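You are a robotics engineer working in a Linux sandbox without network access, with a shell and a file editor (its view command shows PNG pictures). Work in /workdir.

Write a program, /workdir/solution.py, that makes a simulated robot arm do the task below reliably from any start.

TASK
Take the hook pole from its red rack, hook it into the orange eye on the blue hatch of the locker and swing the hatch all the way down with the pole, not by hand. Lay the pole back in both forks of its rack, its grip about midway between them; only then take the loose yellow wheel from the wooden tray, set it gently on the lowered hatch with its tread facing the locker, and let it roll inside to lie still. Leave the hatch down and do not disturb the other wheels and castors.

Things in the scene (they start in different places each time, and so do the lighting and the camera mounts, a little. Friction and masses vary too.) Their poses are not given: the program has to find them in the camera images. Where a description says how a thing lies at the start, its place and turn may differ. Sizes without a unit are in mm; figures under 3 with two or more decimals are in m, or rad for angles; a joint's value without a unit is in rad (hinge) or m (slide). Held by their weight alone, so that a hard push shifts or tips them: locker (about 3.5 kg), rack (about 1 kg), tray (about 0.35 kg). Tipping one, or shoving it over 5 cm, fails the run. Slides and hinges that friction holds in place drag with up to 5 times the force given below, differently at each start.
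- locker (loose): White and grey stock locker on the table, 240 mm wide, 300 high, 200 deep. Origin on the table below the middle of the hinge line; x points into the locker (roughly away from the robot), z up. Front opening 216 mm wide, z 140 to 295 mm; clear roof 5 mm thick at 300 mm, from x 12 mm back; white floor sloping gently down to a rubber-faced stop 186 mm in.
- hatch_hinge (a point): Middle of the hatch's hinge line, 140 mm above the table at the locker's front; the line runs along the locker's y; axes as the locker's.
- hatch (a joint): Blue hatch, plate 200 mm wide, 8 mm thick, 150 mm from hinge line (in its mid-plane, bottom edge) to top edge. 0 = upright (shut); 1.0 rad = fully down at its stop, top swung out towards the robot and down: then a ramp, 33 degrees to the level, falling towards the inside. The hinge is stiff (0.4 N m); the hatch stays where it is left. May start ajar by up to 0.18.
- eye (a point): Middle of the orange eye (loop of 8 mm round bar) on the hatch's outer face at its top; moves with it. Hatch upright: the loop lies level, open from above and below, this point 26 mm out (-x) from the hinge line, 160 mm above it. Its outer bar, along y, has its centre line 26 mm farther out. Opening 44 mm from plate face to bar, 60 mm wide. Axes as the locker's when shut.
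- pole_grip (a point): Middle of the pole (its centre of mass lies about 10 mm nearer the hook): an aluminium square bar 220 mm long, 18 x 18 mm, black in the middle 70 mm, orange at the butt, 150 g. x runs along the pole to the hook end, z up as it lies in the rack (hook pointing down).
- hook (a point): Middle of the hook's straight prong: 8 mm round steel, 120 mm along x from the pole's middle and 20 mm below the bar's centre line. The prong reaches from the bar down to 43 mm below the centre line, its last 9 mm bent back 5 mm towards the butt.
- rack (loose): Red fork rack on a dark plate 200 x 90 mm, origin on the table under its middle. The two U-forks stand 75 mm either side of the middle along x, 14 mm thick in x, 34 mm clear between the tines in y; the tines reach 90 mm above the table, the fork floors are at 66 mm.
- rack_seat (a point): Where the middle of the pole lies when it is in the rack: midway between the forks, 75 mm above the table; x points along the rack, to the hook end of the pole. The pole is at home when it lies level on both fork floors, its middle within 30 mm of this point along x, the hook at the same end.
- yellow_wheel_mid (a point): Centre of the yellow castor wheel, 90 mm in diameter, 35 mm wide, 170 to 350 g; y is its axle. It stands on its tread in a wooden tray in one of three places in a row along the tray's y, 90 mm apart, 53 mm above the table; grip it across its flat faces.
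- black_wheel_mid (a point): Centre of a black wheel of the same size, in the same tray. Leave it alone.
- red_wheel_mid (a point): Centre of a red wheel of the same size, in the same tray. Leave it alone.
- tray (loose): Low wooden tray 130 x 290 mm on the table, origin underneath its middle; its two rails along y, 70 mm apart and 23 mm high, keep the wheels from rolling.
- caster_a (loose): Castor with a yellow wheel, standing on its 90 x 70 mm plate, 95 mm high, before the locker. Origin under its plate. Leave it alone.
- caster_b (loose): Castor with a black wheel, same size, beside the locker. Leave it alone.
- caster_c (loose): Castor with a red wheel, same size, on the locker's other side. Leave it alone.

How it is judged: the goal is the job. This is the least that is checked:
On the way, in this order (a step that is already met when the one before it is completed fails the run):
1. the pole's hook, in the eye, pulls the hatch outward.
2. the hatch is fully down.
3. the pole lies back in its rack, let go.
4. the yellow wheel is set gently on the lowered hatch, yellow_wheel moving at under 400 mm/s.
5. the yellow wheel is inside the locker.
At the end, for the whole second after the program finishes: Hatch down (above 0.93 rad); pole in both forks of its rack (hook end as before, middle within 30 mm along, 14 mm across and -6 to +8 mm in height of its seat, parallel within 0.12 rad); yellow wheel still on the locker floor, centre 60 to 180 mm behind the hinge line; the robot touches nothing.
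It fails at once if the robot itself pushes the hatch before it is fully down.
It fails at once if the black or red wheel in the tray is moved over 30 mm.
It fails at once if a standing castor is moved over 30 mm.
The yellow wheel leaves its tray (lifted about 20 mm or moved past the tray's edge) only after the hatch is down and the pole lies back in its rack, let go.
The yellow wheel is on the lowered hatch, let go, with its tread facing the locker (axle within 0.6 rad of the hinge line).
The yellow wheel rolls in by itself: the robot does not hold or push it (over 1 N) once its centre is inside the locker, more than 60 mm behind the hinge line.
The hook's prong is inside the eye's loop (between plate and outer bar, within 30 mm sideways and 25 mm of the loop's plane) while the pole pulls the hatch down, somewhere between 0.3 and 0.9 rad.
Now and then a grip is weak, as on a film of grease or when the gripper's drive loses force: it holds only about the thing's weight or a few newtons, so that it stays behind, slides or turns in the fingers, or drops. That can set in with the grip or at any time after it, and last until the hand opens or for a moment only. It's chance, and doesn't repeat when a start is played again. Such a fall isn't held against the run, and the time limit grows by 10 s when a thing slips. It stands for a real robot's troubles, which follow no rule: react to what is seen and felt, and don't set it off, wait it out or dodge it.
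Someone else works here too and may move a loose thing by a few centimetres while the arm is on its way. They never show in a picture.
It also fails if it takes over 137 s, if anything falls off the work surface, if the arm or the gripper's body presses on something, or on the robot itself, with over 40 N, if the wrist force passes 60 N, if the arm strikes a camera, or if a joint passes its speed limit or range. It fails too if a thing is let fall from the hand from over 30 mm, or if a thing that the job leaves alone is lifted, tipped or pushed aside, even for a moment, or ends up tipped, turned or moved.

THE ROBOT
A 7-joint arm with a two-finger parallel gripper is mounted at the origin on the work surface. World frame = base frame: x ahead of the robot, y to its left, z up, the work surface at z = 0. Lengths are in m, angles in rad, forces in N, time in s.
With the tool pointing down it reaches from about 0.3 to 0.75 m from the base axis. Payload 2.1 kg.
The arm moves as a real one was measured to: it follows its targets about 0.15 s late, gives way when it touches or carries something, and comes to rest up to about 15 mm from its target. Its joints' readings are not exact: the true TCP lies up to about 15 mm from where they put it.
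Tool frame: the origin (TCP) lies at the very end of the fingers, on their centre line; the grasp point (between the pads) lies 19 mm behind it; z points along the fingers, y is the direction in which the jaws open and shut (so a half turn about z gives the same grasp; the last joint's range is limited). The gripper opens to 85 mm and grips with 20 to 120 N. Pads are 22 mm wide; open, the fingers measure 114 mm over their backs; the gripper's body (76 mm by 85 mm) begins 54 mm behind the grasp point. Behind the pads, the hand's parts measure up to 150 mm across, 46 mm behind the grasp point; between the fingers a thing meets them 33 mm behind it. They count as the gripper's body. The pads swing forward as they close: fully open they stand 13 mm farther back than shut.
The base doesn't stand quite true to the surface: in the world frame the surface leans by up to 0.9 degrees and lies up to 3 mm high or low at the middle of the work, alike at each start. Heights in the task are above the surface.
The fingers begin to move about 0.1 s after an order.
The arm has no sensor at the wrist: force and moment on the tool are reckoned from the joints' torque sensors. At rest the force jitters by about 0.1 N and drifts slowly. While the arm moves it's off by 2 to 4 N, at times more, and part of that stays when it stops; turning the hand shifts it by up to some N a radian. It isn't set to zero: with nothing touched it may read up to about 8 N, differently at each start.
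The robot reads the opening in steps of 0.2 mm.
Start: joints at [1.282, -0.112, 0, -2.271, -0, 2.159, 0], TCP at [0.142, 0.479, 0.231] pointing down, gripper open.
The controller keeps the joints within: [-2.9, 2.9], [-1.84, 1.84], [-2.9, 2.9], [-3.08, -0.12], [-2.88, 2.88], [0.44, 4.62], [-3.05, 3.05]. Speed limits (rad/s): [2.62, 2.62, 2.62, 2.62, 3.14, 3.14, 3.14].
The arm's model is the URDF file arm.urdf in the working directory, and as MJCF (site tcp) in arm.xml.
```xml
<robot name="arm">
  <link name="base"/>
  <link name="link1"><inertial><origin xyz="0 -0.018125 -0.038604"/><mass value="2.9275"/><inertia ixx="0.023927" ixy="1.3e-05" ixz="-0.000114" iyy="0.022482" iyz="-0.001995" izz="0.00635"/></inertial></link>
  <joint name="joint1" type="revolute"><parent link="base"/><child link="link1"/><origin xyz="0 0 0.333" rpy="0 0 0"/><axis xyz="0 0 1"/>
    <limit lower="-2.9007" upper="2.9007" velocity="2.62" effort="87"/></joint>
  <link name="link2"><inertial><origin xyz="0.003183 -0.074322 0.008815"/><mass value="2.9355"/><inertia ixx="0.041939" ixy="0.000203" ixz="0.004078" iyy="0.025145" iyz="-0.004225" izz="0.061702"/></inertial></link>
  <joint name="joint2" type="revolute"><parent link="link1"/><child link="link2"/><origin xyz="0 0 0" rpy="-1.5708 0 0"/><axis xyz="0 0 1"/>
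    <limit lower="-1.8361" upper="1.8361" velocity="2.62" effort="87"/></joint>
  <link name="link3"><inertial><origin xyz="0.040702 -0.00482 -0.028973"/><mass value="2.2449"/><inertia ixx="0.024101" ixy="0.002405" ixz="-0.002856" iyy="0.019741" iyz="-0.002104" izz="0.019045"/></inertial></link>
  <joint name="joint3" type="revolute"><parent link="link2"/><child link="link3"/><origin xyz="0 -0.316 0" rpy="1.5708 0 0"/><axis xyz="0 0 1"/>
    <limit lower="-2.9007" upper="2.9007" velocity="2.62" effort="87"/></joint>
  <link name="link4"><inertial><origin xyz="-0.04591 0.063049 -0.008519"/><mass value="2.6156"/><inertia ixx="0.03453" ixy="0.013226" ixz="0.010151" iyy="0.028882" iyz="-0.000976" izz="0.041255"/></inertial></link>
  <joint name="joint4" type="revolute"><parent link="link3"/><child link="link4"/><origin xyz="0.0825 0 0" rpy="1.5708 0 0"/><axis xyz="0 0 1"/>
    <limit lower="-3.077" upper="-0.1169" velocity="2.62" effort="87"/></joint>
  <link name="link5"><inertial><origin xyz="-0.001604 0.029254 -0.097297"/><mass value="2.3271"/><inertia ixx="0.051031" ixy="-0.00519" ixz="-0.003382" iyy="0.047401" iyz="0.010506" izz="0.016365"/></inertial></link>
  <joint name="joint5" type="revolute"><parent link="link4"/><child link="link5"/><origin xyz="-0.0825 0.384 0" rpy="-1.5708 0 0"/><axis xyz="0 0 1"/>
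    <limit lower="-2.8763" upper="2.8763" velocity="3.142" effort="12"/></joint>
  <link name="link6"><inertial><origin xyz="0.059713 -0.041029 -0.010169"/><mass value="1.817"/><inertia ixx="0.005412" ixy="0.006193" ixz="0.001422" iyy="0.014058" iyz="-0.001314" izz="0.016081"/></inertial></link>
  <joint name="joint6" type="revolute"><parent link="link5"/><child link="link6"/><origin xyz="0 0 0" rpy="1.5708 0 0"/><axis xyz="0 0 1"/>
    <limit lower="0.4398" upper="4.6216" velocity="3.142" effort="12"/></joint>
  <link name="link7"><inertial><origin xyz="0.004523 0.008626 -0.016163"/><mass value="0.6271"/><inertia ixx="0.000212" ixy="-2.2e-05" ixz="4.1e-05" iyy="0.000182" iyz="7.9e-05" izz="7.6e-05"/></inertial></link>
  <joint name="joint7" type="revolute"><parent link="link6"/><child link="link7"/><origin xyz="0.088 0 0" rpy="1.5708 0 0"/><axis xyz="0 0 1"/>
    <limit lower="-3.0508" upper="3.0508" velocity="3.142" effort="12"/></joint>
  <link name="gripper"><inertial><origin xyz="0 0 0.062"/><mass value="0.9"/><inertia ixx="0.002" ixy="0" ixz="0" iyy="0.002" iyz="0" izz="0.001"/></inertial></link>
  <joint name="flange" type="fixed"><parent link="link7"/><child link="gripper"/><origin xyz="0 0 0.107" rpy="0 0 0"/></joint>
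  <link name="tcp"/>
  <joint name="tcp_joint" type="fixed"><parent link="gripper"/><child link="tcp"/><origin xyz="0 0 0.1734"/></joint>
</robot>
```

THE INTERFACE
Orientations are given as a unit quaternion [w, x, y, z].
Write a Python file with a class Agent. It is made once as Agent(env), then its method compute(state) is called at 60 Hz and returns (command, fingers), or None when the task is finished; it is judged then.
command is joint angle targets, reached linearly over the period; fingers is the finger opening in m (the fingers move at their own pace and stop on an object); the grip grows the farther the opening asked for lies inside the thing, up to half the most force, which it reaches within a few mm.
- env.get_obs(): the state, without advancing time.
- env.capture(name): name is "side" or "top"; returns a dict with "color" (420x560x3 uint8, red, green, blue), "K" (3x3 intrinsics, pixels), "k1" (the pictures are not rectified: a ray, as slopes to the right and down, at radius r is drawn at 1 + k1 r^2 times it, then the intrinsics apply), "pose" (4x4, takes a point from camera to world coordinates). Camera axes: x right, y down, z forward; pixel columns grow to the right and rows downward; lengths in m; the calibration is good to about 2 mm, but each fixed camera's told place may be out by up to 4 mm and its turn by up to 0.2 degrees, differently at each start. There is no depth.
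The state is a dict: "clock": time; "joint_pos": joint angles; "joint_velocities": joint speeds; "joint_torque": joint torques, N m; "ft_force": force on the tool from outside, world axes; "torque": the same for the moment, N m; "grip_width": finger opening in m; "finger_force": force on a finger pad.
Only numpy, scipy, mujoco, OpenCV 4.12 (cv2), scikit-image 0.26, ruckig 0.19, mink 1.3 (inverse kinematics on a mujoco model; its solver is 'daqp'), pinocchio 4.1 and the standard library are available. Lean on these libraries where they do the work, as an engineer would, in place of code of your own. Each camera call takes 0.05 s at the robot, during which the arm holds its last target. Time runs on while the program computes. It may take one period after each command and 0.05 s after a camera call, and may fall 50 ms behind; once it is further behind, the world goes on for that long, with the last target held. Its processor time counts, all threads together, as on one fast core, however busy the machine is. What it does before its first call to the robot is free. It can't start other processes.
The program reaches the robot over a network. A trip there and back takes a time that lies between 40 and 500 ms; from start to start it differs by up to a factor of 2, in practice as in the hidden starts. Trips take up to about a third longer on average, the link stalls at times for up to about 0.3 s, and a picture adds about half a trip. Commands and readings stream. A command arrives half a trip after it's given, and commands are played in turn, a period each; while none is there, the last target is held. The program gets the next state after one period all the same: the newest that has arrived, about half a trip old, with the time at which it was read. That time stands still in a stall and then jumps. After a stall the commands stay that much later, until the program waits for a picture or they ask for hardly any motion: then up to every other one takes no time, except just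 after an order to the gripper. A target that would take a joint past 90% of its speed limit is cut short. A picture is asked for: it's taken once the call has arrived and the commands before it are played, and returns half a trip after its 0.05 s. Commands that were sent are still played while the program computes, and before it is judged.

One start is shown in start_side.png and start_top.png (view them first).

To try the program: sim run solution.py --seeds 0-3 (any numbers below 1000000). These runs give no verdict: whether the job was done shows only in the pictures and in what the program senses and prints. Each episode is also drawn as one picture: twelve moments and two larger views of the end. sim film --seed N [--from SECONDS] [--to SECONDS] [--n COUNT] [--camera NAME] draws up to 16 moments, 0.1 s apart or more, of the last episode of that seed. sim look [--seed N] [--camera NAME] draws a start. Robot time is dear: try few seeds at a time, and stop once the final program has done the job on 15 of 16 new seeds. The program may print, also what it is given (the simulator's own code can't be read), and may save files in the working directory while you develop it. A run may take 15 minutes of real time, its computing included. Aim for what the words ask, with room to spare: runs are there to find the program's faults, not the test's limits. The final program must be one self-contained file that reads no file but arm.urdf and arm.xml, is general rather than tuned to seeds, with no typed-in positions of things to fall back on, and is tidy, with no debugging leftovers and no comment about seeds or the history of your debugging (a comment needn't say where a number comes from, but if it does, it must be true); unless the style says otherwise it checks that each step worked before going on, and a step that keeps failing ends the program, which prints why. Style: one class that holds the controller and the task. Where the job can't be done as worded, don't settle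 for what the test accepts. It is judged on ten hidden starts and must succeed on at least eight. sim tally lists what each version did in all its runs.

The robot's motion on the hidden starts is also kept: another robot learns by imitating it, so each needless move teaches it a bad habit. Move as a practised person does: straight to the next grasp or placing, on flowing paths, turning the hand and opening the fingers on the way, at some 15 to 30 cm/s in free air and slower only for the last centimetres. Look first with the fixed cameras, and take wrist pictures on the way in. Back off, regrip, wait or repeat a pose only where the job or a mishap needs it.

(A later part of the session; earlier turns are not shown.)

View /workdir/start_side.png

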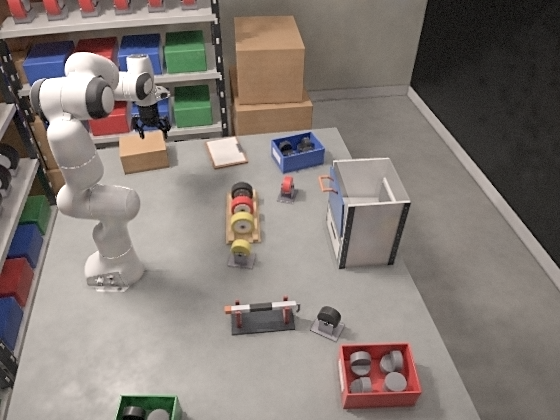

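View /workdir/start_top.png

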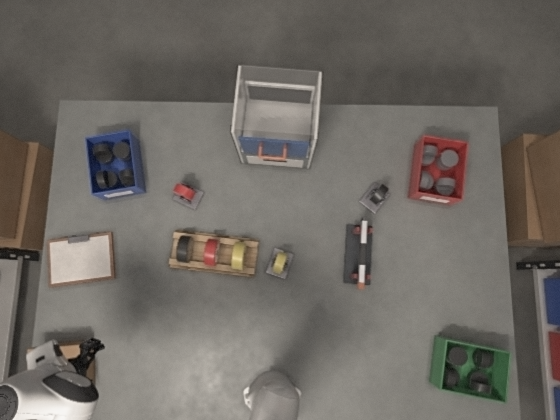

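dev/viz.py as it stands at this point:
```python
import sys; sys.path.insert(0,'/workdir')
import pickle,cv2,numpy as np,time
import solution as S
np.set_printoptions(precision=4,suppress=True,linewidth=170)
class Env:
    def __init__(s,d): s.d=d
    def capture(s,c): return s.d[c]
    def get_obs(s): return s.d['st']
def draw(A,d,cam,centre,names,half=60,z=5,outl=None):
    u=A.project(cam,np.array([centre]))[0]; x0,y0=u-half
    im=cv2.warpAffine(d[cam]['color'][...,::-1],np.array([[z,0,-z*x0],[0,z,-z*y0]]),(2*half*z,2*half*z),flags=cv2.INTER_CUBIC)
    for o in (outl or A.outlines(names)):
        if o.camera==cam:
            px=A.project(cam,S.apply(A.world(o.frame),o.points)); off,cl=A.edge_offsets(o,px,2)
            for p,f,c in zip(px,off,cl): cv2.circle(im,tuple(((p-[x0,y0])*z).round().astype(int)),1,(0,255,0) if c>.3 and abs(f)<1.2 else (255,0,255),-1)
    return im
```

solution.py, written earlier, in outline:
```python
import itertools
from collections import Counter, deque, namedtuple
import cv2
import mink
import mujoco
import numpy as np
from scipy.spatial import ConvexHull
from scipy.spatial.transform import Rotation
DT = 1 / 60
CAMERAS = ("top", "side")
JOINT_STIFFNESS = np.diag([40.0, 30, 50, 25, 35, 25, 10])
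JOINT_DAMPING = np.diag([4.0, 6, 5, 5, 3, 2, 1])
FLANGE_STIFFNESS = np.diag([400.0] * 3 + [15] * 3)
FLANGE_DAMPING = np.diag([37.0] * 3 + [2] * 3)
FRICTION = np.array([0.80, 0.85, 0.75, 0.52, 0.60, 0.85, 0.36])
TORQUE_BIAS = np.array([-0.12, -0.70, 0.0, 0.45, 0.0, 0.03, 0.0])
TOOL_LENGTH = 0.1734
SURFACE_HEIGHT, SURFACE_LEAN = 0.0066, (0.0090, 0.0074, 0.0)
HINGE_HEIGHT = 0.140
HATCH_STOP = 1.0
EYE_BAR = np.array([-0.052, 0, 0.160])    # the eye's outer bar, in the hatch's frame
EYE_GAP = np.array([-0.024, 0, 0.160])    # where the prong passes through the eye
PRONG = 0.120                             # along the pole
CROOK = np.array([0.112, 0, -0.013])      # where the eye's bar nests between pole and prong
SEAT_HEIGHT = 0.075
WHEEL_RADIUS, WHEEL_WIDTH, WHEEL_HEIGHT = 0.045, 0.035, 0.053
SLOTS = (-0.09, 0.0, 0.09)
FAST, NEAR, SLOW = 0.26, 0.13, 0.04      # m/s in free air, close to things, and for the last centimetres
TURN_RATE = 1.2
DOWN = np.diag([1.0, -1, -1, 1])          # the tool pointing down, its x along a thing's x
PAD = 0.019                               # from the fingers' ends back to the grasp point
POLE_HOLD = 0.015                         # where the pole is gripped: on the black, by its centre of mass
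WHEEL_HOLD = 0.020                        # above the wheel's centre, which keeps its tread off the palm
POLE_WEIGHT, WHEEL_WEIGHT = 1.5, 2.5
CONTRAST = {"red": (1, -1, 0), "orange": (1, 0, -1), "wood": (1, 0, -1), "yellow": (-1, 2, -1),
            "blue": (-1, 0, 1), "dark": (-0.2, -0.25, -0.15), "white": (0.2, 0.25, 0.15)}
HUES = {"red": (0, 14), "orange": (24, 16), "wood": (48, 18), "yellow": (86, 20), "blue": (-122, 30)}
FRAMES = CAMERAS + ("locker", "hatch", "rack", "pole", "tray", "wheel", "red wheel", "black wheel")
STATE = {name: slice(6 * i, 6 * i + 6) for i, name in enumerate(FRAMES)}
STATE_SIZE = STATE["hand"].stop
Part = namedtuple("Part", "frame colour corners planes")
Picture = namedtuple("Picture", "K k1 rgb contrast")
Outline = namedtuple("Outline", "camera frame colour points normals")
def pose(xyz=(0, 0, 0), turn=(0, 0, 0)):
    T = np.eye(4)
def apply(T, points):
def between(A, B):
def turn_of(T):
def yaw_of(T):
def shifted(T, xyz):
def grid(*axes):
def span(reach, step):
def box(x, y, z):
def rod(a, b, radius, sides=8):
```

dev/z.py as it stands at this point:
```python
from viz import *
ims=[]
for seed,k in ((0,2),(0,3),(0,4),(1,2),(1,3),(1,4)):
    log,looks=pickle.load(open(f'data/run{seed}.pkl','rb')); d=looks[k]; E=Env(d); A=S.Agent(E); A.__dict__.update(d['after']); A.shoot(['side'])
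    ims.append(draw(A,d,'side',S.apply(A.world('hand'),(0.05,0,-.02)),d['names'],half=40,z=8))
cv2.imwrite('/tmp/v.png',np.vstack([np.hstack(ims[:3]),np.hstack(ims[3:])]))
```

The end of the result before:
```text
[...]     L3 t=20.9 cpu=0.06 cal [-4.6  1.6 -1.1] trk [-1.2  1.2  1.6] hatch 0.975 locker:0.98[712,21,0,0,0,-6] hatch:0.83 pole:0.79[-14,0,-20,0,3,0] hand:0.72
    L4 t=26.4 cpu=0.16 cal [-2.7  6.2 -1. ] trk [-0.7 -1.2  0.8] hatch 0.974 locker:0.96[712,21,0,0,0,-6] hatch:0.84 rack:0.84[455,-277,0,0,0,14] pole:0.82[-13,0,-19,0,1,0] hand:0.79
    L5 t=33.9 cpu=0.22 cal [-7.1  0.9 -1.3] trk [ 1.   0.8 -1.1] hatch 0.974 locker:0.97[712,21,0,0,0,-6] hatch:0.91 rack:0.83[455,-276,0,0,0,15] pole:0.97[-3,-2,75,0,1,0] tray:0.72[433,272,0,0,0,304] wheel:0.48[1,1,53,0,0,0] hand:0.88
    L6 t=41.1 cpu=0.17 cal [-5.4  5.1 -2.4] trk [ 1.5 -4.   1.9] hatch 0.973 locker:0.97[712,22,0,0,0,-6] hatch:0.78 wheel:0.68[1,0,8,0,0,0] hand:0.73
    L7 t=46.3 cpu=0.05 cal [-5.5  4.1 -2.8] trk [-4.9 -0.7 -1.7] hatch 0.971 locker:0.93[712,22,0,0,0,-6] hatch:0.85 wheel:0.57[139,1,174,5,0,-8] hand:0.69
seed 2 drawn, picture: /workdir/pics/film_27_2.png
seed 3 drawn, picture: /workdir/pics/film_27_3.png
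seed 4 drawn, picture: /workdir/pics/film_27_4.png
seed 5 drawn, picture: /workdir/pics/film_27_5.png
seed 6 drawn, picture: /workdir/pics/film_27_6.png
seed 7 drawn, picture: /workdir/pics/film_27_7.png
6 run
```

```bash
cd /workdir; cat > dev/pull.py <<'E'
from viz import *
for seed in sys.argv[1:]:
    log,looks=pickle.load(open(f'data/run{seed}.pkl','rb')); t=np.array([l[0]['clock'] for l in log]); F=np.array([l[0]['ft_force'] for l in log])
    a,b=looks[2]['st']['clock'],looks[3]['st']['clock']; m=np.flatnonzero((t>a)&(t<b-.01)); F0=F[m[30:70]].mean(0)
    print(seed,'rest',(looks[2]['st']['ft_force']-F0).round(1)[[0,2]],[(F[m[k:k+20]].mean(0)-F0)[[0,2]].round(1).tolist() for k in range(70,len(m)-10,20)],(looks[3]['st']['ft_force']-F0).round(1)[[0,2]])
E
python dev/pull.py 0 1 2 3 4 5 6 7
cat > dev/t5.py <<'E'
from viz import *
from solution import part,rod,box,TOOL_LENGTH
import copy
from multiprocessing import Pool
P=dict(cap_r=.0335,cap_z=.175,cap_x=0.002,cap_t=.02,base_r=.0365,base_z=.041,tip_r=.014,lx=.017,kx=.01,ox=.011,ky=.0045,kz=.004,oy=.045,oz=.096,fx=.01,fz0=.044,fz1=.048)
cur=dict(P)
def hp(opening,q7=0):
    p=type('p',(),cur); flange=-TOOL_LENGTH
    ky = opening / 2 + 0.0257; kz = flange + 0.0717 + np.sqrt(0.0666 ** 2 - (ky - 0.0132) ** 2)
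    parts = [part("hand", "dark", S.apply(S.pose(turn=(0,0,-q7))@S.pose((p.cap_x,0,flange-p.cap_z),(0,-p.cap_t*10,0)),rod((0,0,-.002),(0,0,0),p.cap_r,24))),
        part("hand", "dark", np.r_[rod((0, 0, flange), (0, 0, flange + p.base_z), p.base_r, 16),box((-p.tip_r,p.tip_r),(-.03,.03),(flange+.07,))]),
        part("hand", None, rod((0, 0, flange - 0.16), (0, 0, flange), 0.043, 12)),
        part("hand", None, rod((0.02, 0.02, flange - 0.03), (0.065, 0.065, flange - 0.03), 0.032))]
    for s in (-1, 1):
        linkage = np.r_[box((-p.lx, p.lx), (s * 0.008, s * 0.04), (flange + 0.066,)),
                        box((-p.ox, p.ox), (s * (p.oy + 0.33 * opening),), (flange + p.oz - 0.45 * opening,)),
                        box((-p.kx, p.kx), (s * (ky - 0.012), s * (ky + p.ky)), (kz + p.kz,))]
        finger = box((-p.fx, p.fx), (s * opening / 2, s * (opening / 2 + .008)), (kz + 0.008, kz + np.interp(opening,[.018,.075],[p.fz0,p.fz1])))
        parts += [part("hand", "dark", linkage), part("hand", "dark", finger)]
    return parts
S.hand_parts=hp
def run(a):
    seed,c=a; cur.update(c)
    log,looks=pickle.load(open(f'data/run{seed}.pkl','rb')); E=Env(looks[0]); A=S.Agent(E); A.survey(); rows=[]; Y=np.zeros((len(P),3)); 
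    for k,d in enumerate(looks[1:7],1):
        E.d=d; A.shoot([c for c in S.CAMERAS if c in d]); A.loosen('hand',[.0005]*7)
        for n in ('pole','wheel','hatch','locker'):
            if n in d['names'] and (n!='locker' or k==6) and (k>1): A.put(n,d['after']['parent'][n],d['after']['local'][n],[.004,.0005 if n in('pole','wheel') and k!=5 else .004,.004*(n in('pole','wheel')),0,.02*(n in('pole','hatch')),.01] if n!='hatch' else [0,0,0,0,.02,0])
        r=A.fit(d['names']); rows.append(np.r_[(A.world('hand')-A.forward(d['st']['joint_pos']))[:3,3]*1e3,r['hand']*10,A.local['pole'][2,3]*1e3].round().astype(int).tolist())
        def score():
            A.robot_parts[:8]=hp(d['st']['grip_width'],d['st']['joint_pos'][6]); s=0;n=0
            for o in A.outlines(['hand']):
                off,cl=A.edge_offsets(o,A.project(o.camera,S.apply(A.world('hand'),o.points)),3.5); s+=np.sum(cl*np.minimum(off**2,5)); n+=cl.sum()
            return s/n
        y0=score()
        for j,key in enumerate(P):
            v=cur[key]; Y[j,1]+=y0
            for i,dv in((0,-.0015),(2,.0015)): cur[key]=v+dv; Y[j,i]+=score()
            cur[key]=v
    return Y,rows,A.joint_error
with Pool(4) as pool:
  for it in range(6):
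    out=pool.map(run,[(s,dict(cur)) for s in range(2,8)]); Y=sum(o[0] for o in out); h=.0015
    print(Y[0,1]/36,{k:round(float(v),4) for k,v in cur.items()})
    for k,y in zip(P,Y):
        c=y[0]-2*y[1]+y[2]; cur[k]+=np.clip(h*(y[0]-y[2])/(2*c),-.002,.002) if c>0 else h*np.sign(y[0]-y[2])
for o in out: print(o[1],(o[2]*1e3).round(1))
E
OMP_NUM_THREADS=1 python dev/t5.py
```

```text
0 rest [0.1 0.5] [[-0.9, 0.1], [0.7, 0.1], [5.3, 1.7], [4.5, 1.1], [5.8, 1.7], [4.3, 2.6], [4.4, 3.1], [3.6, 3.7]] [-0.7  8.4]
1 rest [ 0.1 -1.2] [[0.7, -1.7], [-1.3, 1.4], [0.9, 1.6], [5.1, 3.0], [3.7, 3.5], [2.6, 4.1], [1.2, 3.6], [2.0, 4.0]] [-3.7  9.7]
2 rest [-1.3 -0.1] [[0.2, -0.9], [-1.3, -0.1], [0.4, 1.6], [2.2, 2.1], [5.6, 1.9], [4.5, 2.6], [4.1, 2.7], [3.1, 3.2], [4.4, 2.8], [-1.5, 8.5]] [-1.5  9.6]
3 rest [ 0.2 -0.3] [[0.6, -1.2], [0.4, -0.6], [0.8, -0.4], [2.9, 0.3], [4.3, 0.5], [2.8, 0.9], [3.6, 1.7], [4.2, 0.9], [4.7, 2.2], [3.2, 3.7]] [-1.4  9.4]
4 rest [-1.7  0.3] [[-0.4, -0.1], [-0.5, 1.3], [-0.6, 3.0], [3.3, 3.6], [4.3, 4.3], [2.5, 4.5], [2.1, 4.9], [2.3, 4.1], [1.1, 5.9]] [-3.4 12.5]
5 rest [1.  0.1] [[0.5, -1.0], [0.8, -1.3], [0.0, -1.8], [2.8, 0.6], [4.0, 0.2], [2.9, 1.4], [2.3, 1.8], [2.6, 0.8], [3.3, 0.8], [0.3, 5.4]] [-0.8  8.7]
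6 rest [-0.  -1.1] [[-0.5, 0.8], [-0.8, 0.8], [-0.8, 1.2], [0.4, 0.2], [4.5, 1.5], [4.3, 3.5], [3.9, 3.2], [2.9, 4.7], [2.6, 4.8]] [-1.8  9.7]
7 rest [-0.2 -1.1] [[0.6, -0.5], [0.3, 0.1], [0.2, 0.2], [0.8, 1.2], [5.6, 2.3], [4.9, 2.7], [4.3, 3.8], [4.0, 3.3], [2.1, 3.9], [3.3, 3.8]] [-1.1  9.8]
0.6092923055795506 {'cap_r': 0.0335, 'cap_z': 0.175, 'cap_x': 0.002, 'cap_t': 0.02, 'base_r': 0.0365, 'base_z': 0.041, 'tip_r': 0.014, 'lx': 0.017, 'kx': 0.01, 'ox': 0.011, 'ky': 0.0045, 'kz': 0.004, 'oy': 0.045, 'oz': 0.096, 'fx': 0.01, 'fz0': 0.044, 'fz1': 0.048}
0.582517199733951 {'cap_r': 0.0334, 'cap_z': 0.1749, 'cap_x': 0.002, 'cap_t': 0.0206, 'base_r': 0.0361, 'base_z': 0.041, 'tip_r': 0.0134, 'lx': 0.0169, 'kx': 0.0105, 'ox': 0.01, 'ky': 0.0038, 'kz': 0.002, 'oy': 0.0444, 'oz': 0.0959, 'fx': 0.0093, 'fz0': 0.0421, 'fz1': 0.0471}
0.5648060366522437 {'cap_r': 0.0334, 'cap_z': 0.175, 'cap_x': 0.0021, 'cap_t': 0.0208, 'base_r': 0.036, 'base_z': 0.0425, 'tip_r': 0.0135, 'lx': 0.0169, 'kx': 0.0111, 'ox': 0.0097, 'ky': 0.0045, 'kz': 0.0035, 'oy': 0.0459, 'oz': 0.0974, 'fx': 0.009, 'fz0': 0.0401, 'fz1': 0.0456}
0.5664628138485186 {'cap_r': 0.0334, 'cap_z': 0.175, 'cap_x': 0.0021, 'cap_t': 0.0214, 'base_r': 0.0358, 'base_z': 0.0429, 'tip_r': 0.0124, 'lx': 0.0169, 'kx': 0.0105, 'ox': 0.0099, 'ky': 0.0036, 'kz': 0.0032, 'oy': 0.0444, 'oz': 0.0959, 'fx': 0.0093, 'fz0': 0.0391, 'fz1': 0.0459}
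0.5522744166610767 {'cap_r': 0.0335, 'cap_z': 0.1751, 'cap_x': 0.0022, 'cap_t': 0.021, 'base_r': 0.0355, 'base_z': 0.0421, 'tip_r': 0.0129, 'lx': 0.0173, 'kx': 0.0111, 'ox': 0.0093, 'ky': 0.0034, 'kz': 0.0039, 'oy': 0.0438, 'oz': 0.0944, 'fx': 0.0094, 'fz0': 0.0383, 'fz1': 0.0453}
0.553616906846211 {'cap_r': 0.0335, 'cap_z': 0.1752, 'cap_x': 0.0023, 'cap_t': 0.0213, 'base_r': 0.0357, 'base_z': 0.0424, 'tip_r': 0.0124, 'lx': 0.017, 'kx': 0.0108, 'ox': 0.01, 'ky': 0.0028, 'kz': 0.0035, 'oy': 0.0424, 'oz': 0.0929, 'fx': 0.0094, 'fz0': 0.0381, 'fz1': 0.0451}
[[4, 4, -2, 9, 75], [-3, 5, -2, 8, -21], [-4, 3, -2, 7, -20], [1, 7, -2, 10, -20], [-8, 2, -2, 8, 75], [-6, 5, -4, 7, 75]] [  2.2  -6.    6.1 -12.1   9.5  -3.9  -8.8]
[[-4, -2, -2, 8, 75], [-2, 7, -2, 8, -19], [-4, 6, -2, 9, -20], [-7, -1, -2, 8, -19], [-4, 6, -2, 9, 74], [-4, 5, -2, 8, 74]] [  2.1  -6.6   2.2 -10.5  10.5  -6.   -5.1]
[[-5, -2, -1, 9, 75], [-5, 2, -2, 9, -18], [-6, 2, -2, 9, -17], [-7, 0, -2, 9, -17], [-5, 4, -2, 9, 75], [-5, 2, -3, 8, 75]] [  0.6  -7.    2.1 -11.7   1.7  -6.1  -4.8]
[[-4, -2, -2, 9, 75], [-5, 4, -2, 9, -20], [-5, 2, -2, 8, -21], [-6, -1, -1, 8, -19], [-4, 4, -1, 9, 73], [-5, 1, -3, 7, 73]] [  2.7  -5.9  -0.8 -10.4   8.8  -4.3  -4.7]
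[[-1, 2, -1, 9, 75], [-3, 4, -1, 9, -20], [-4, 3, -1, 9, -20], [-3, 5, -2, 9, -20], [-6, -2, -2, 8, 74], [-5, 5, -3, 8, 74]] [  3.8  -7.2   1.9 -12.3   4.5  -4.4  -7.2]
[[-2, 2, -1, 9, 75], [-4, 2, -1, 8, -22], [-5, 1, -1, 8, -21], [-3, 5, -1, 8, -20], [-7, 0, -2, 9, 75], [-5, 4, -3, 7, 75]] [  0.9  -8.2   5.2 -13.3   5.   -3.5  -2.9]
```

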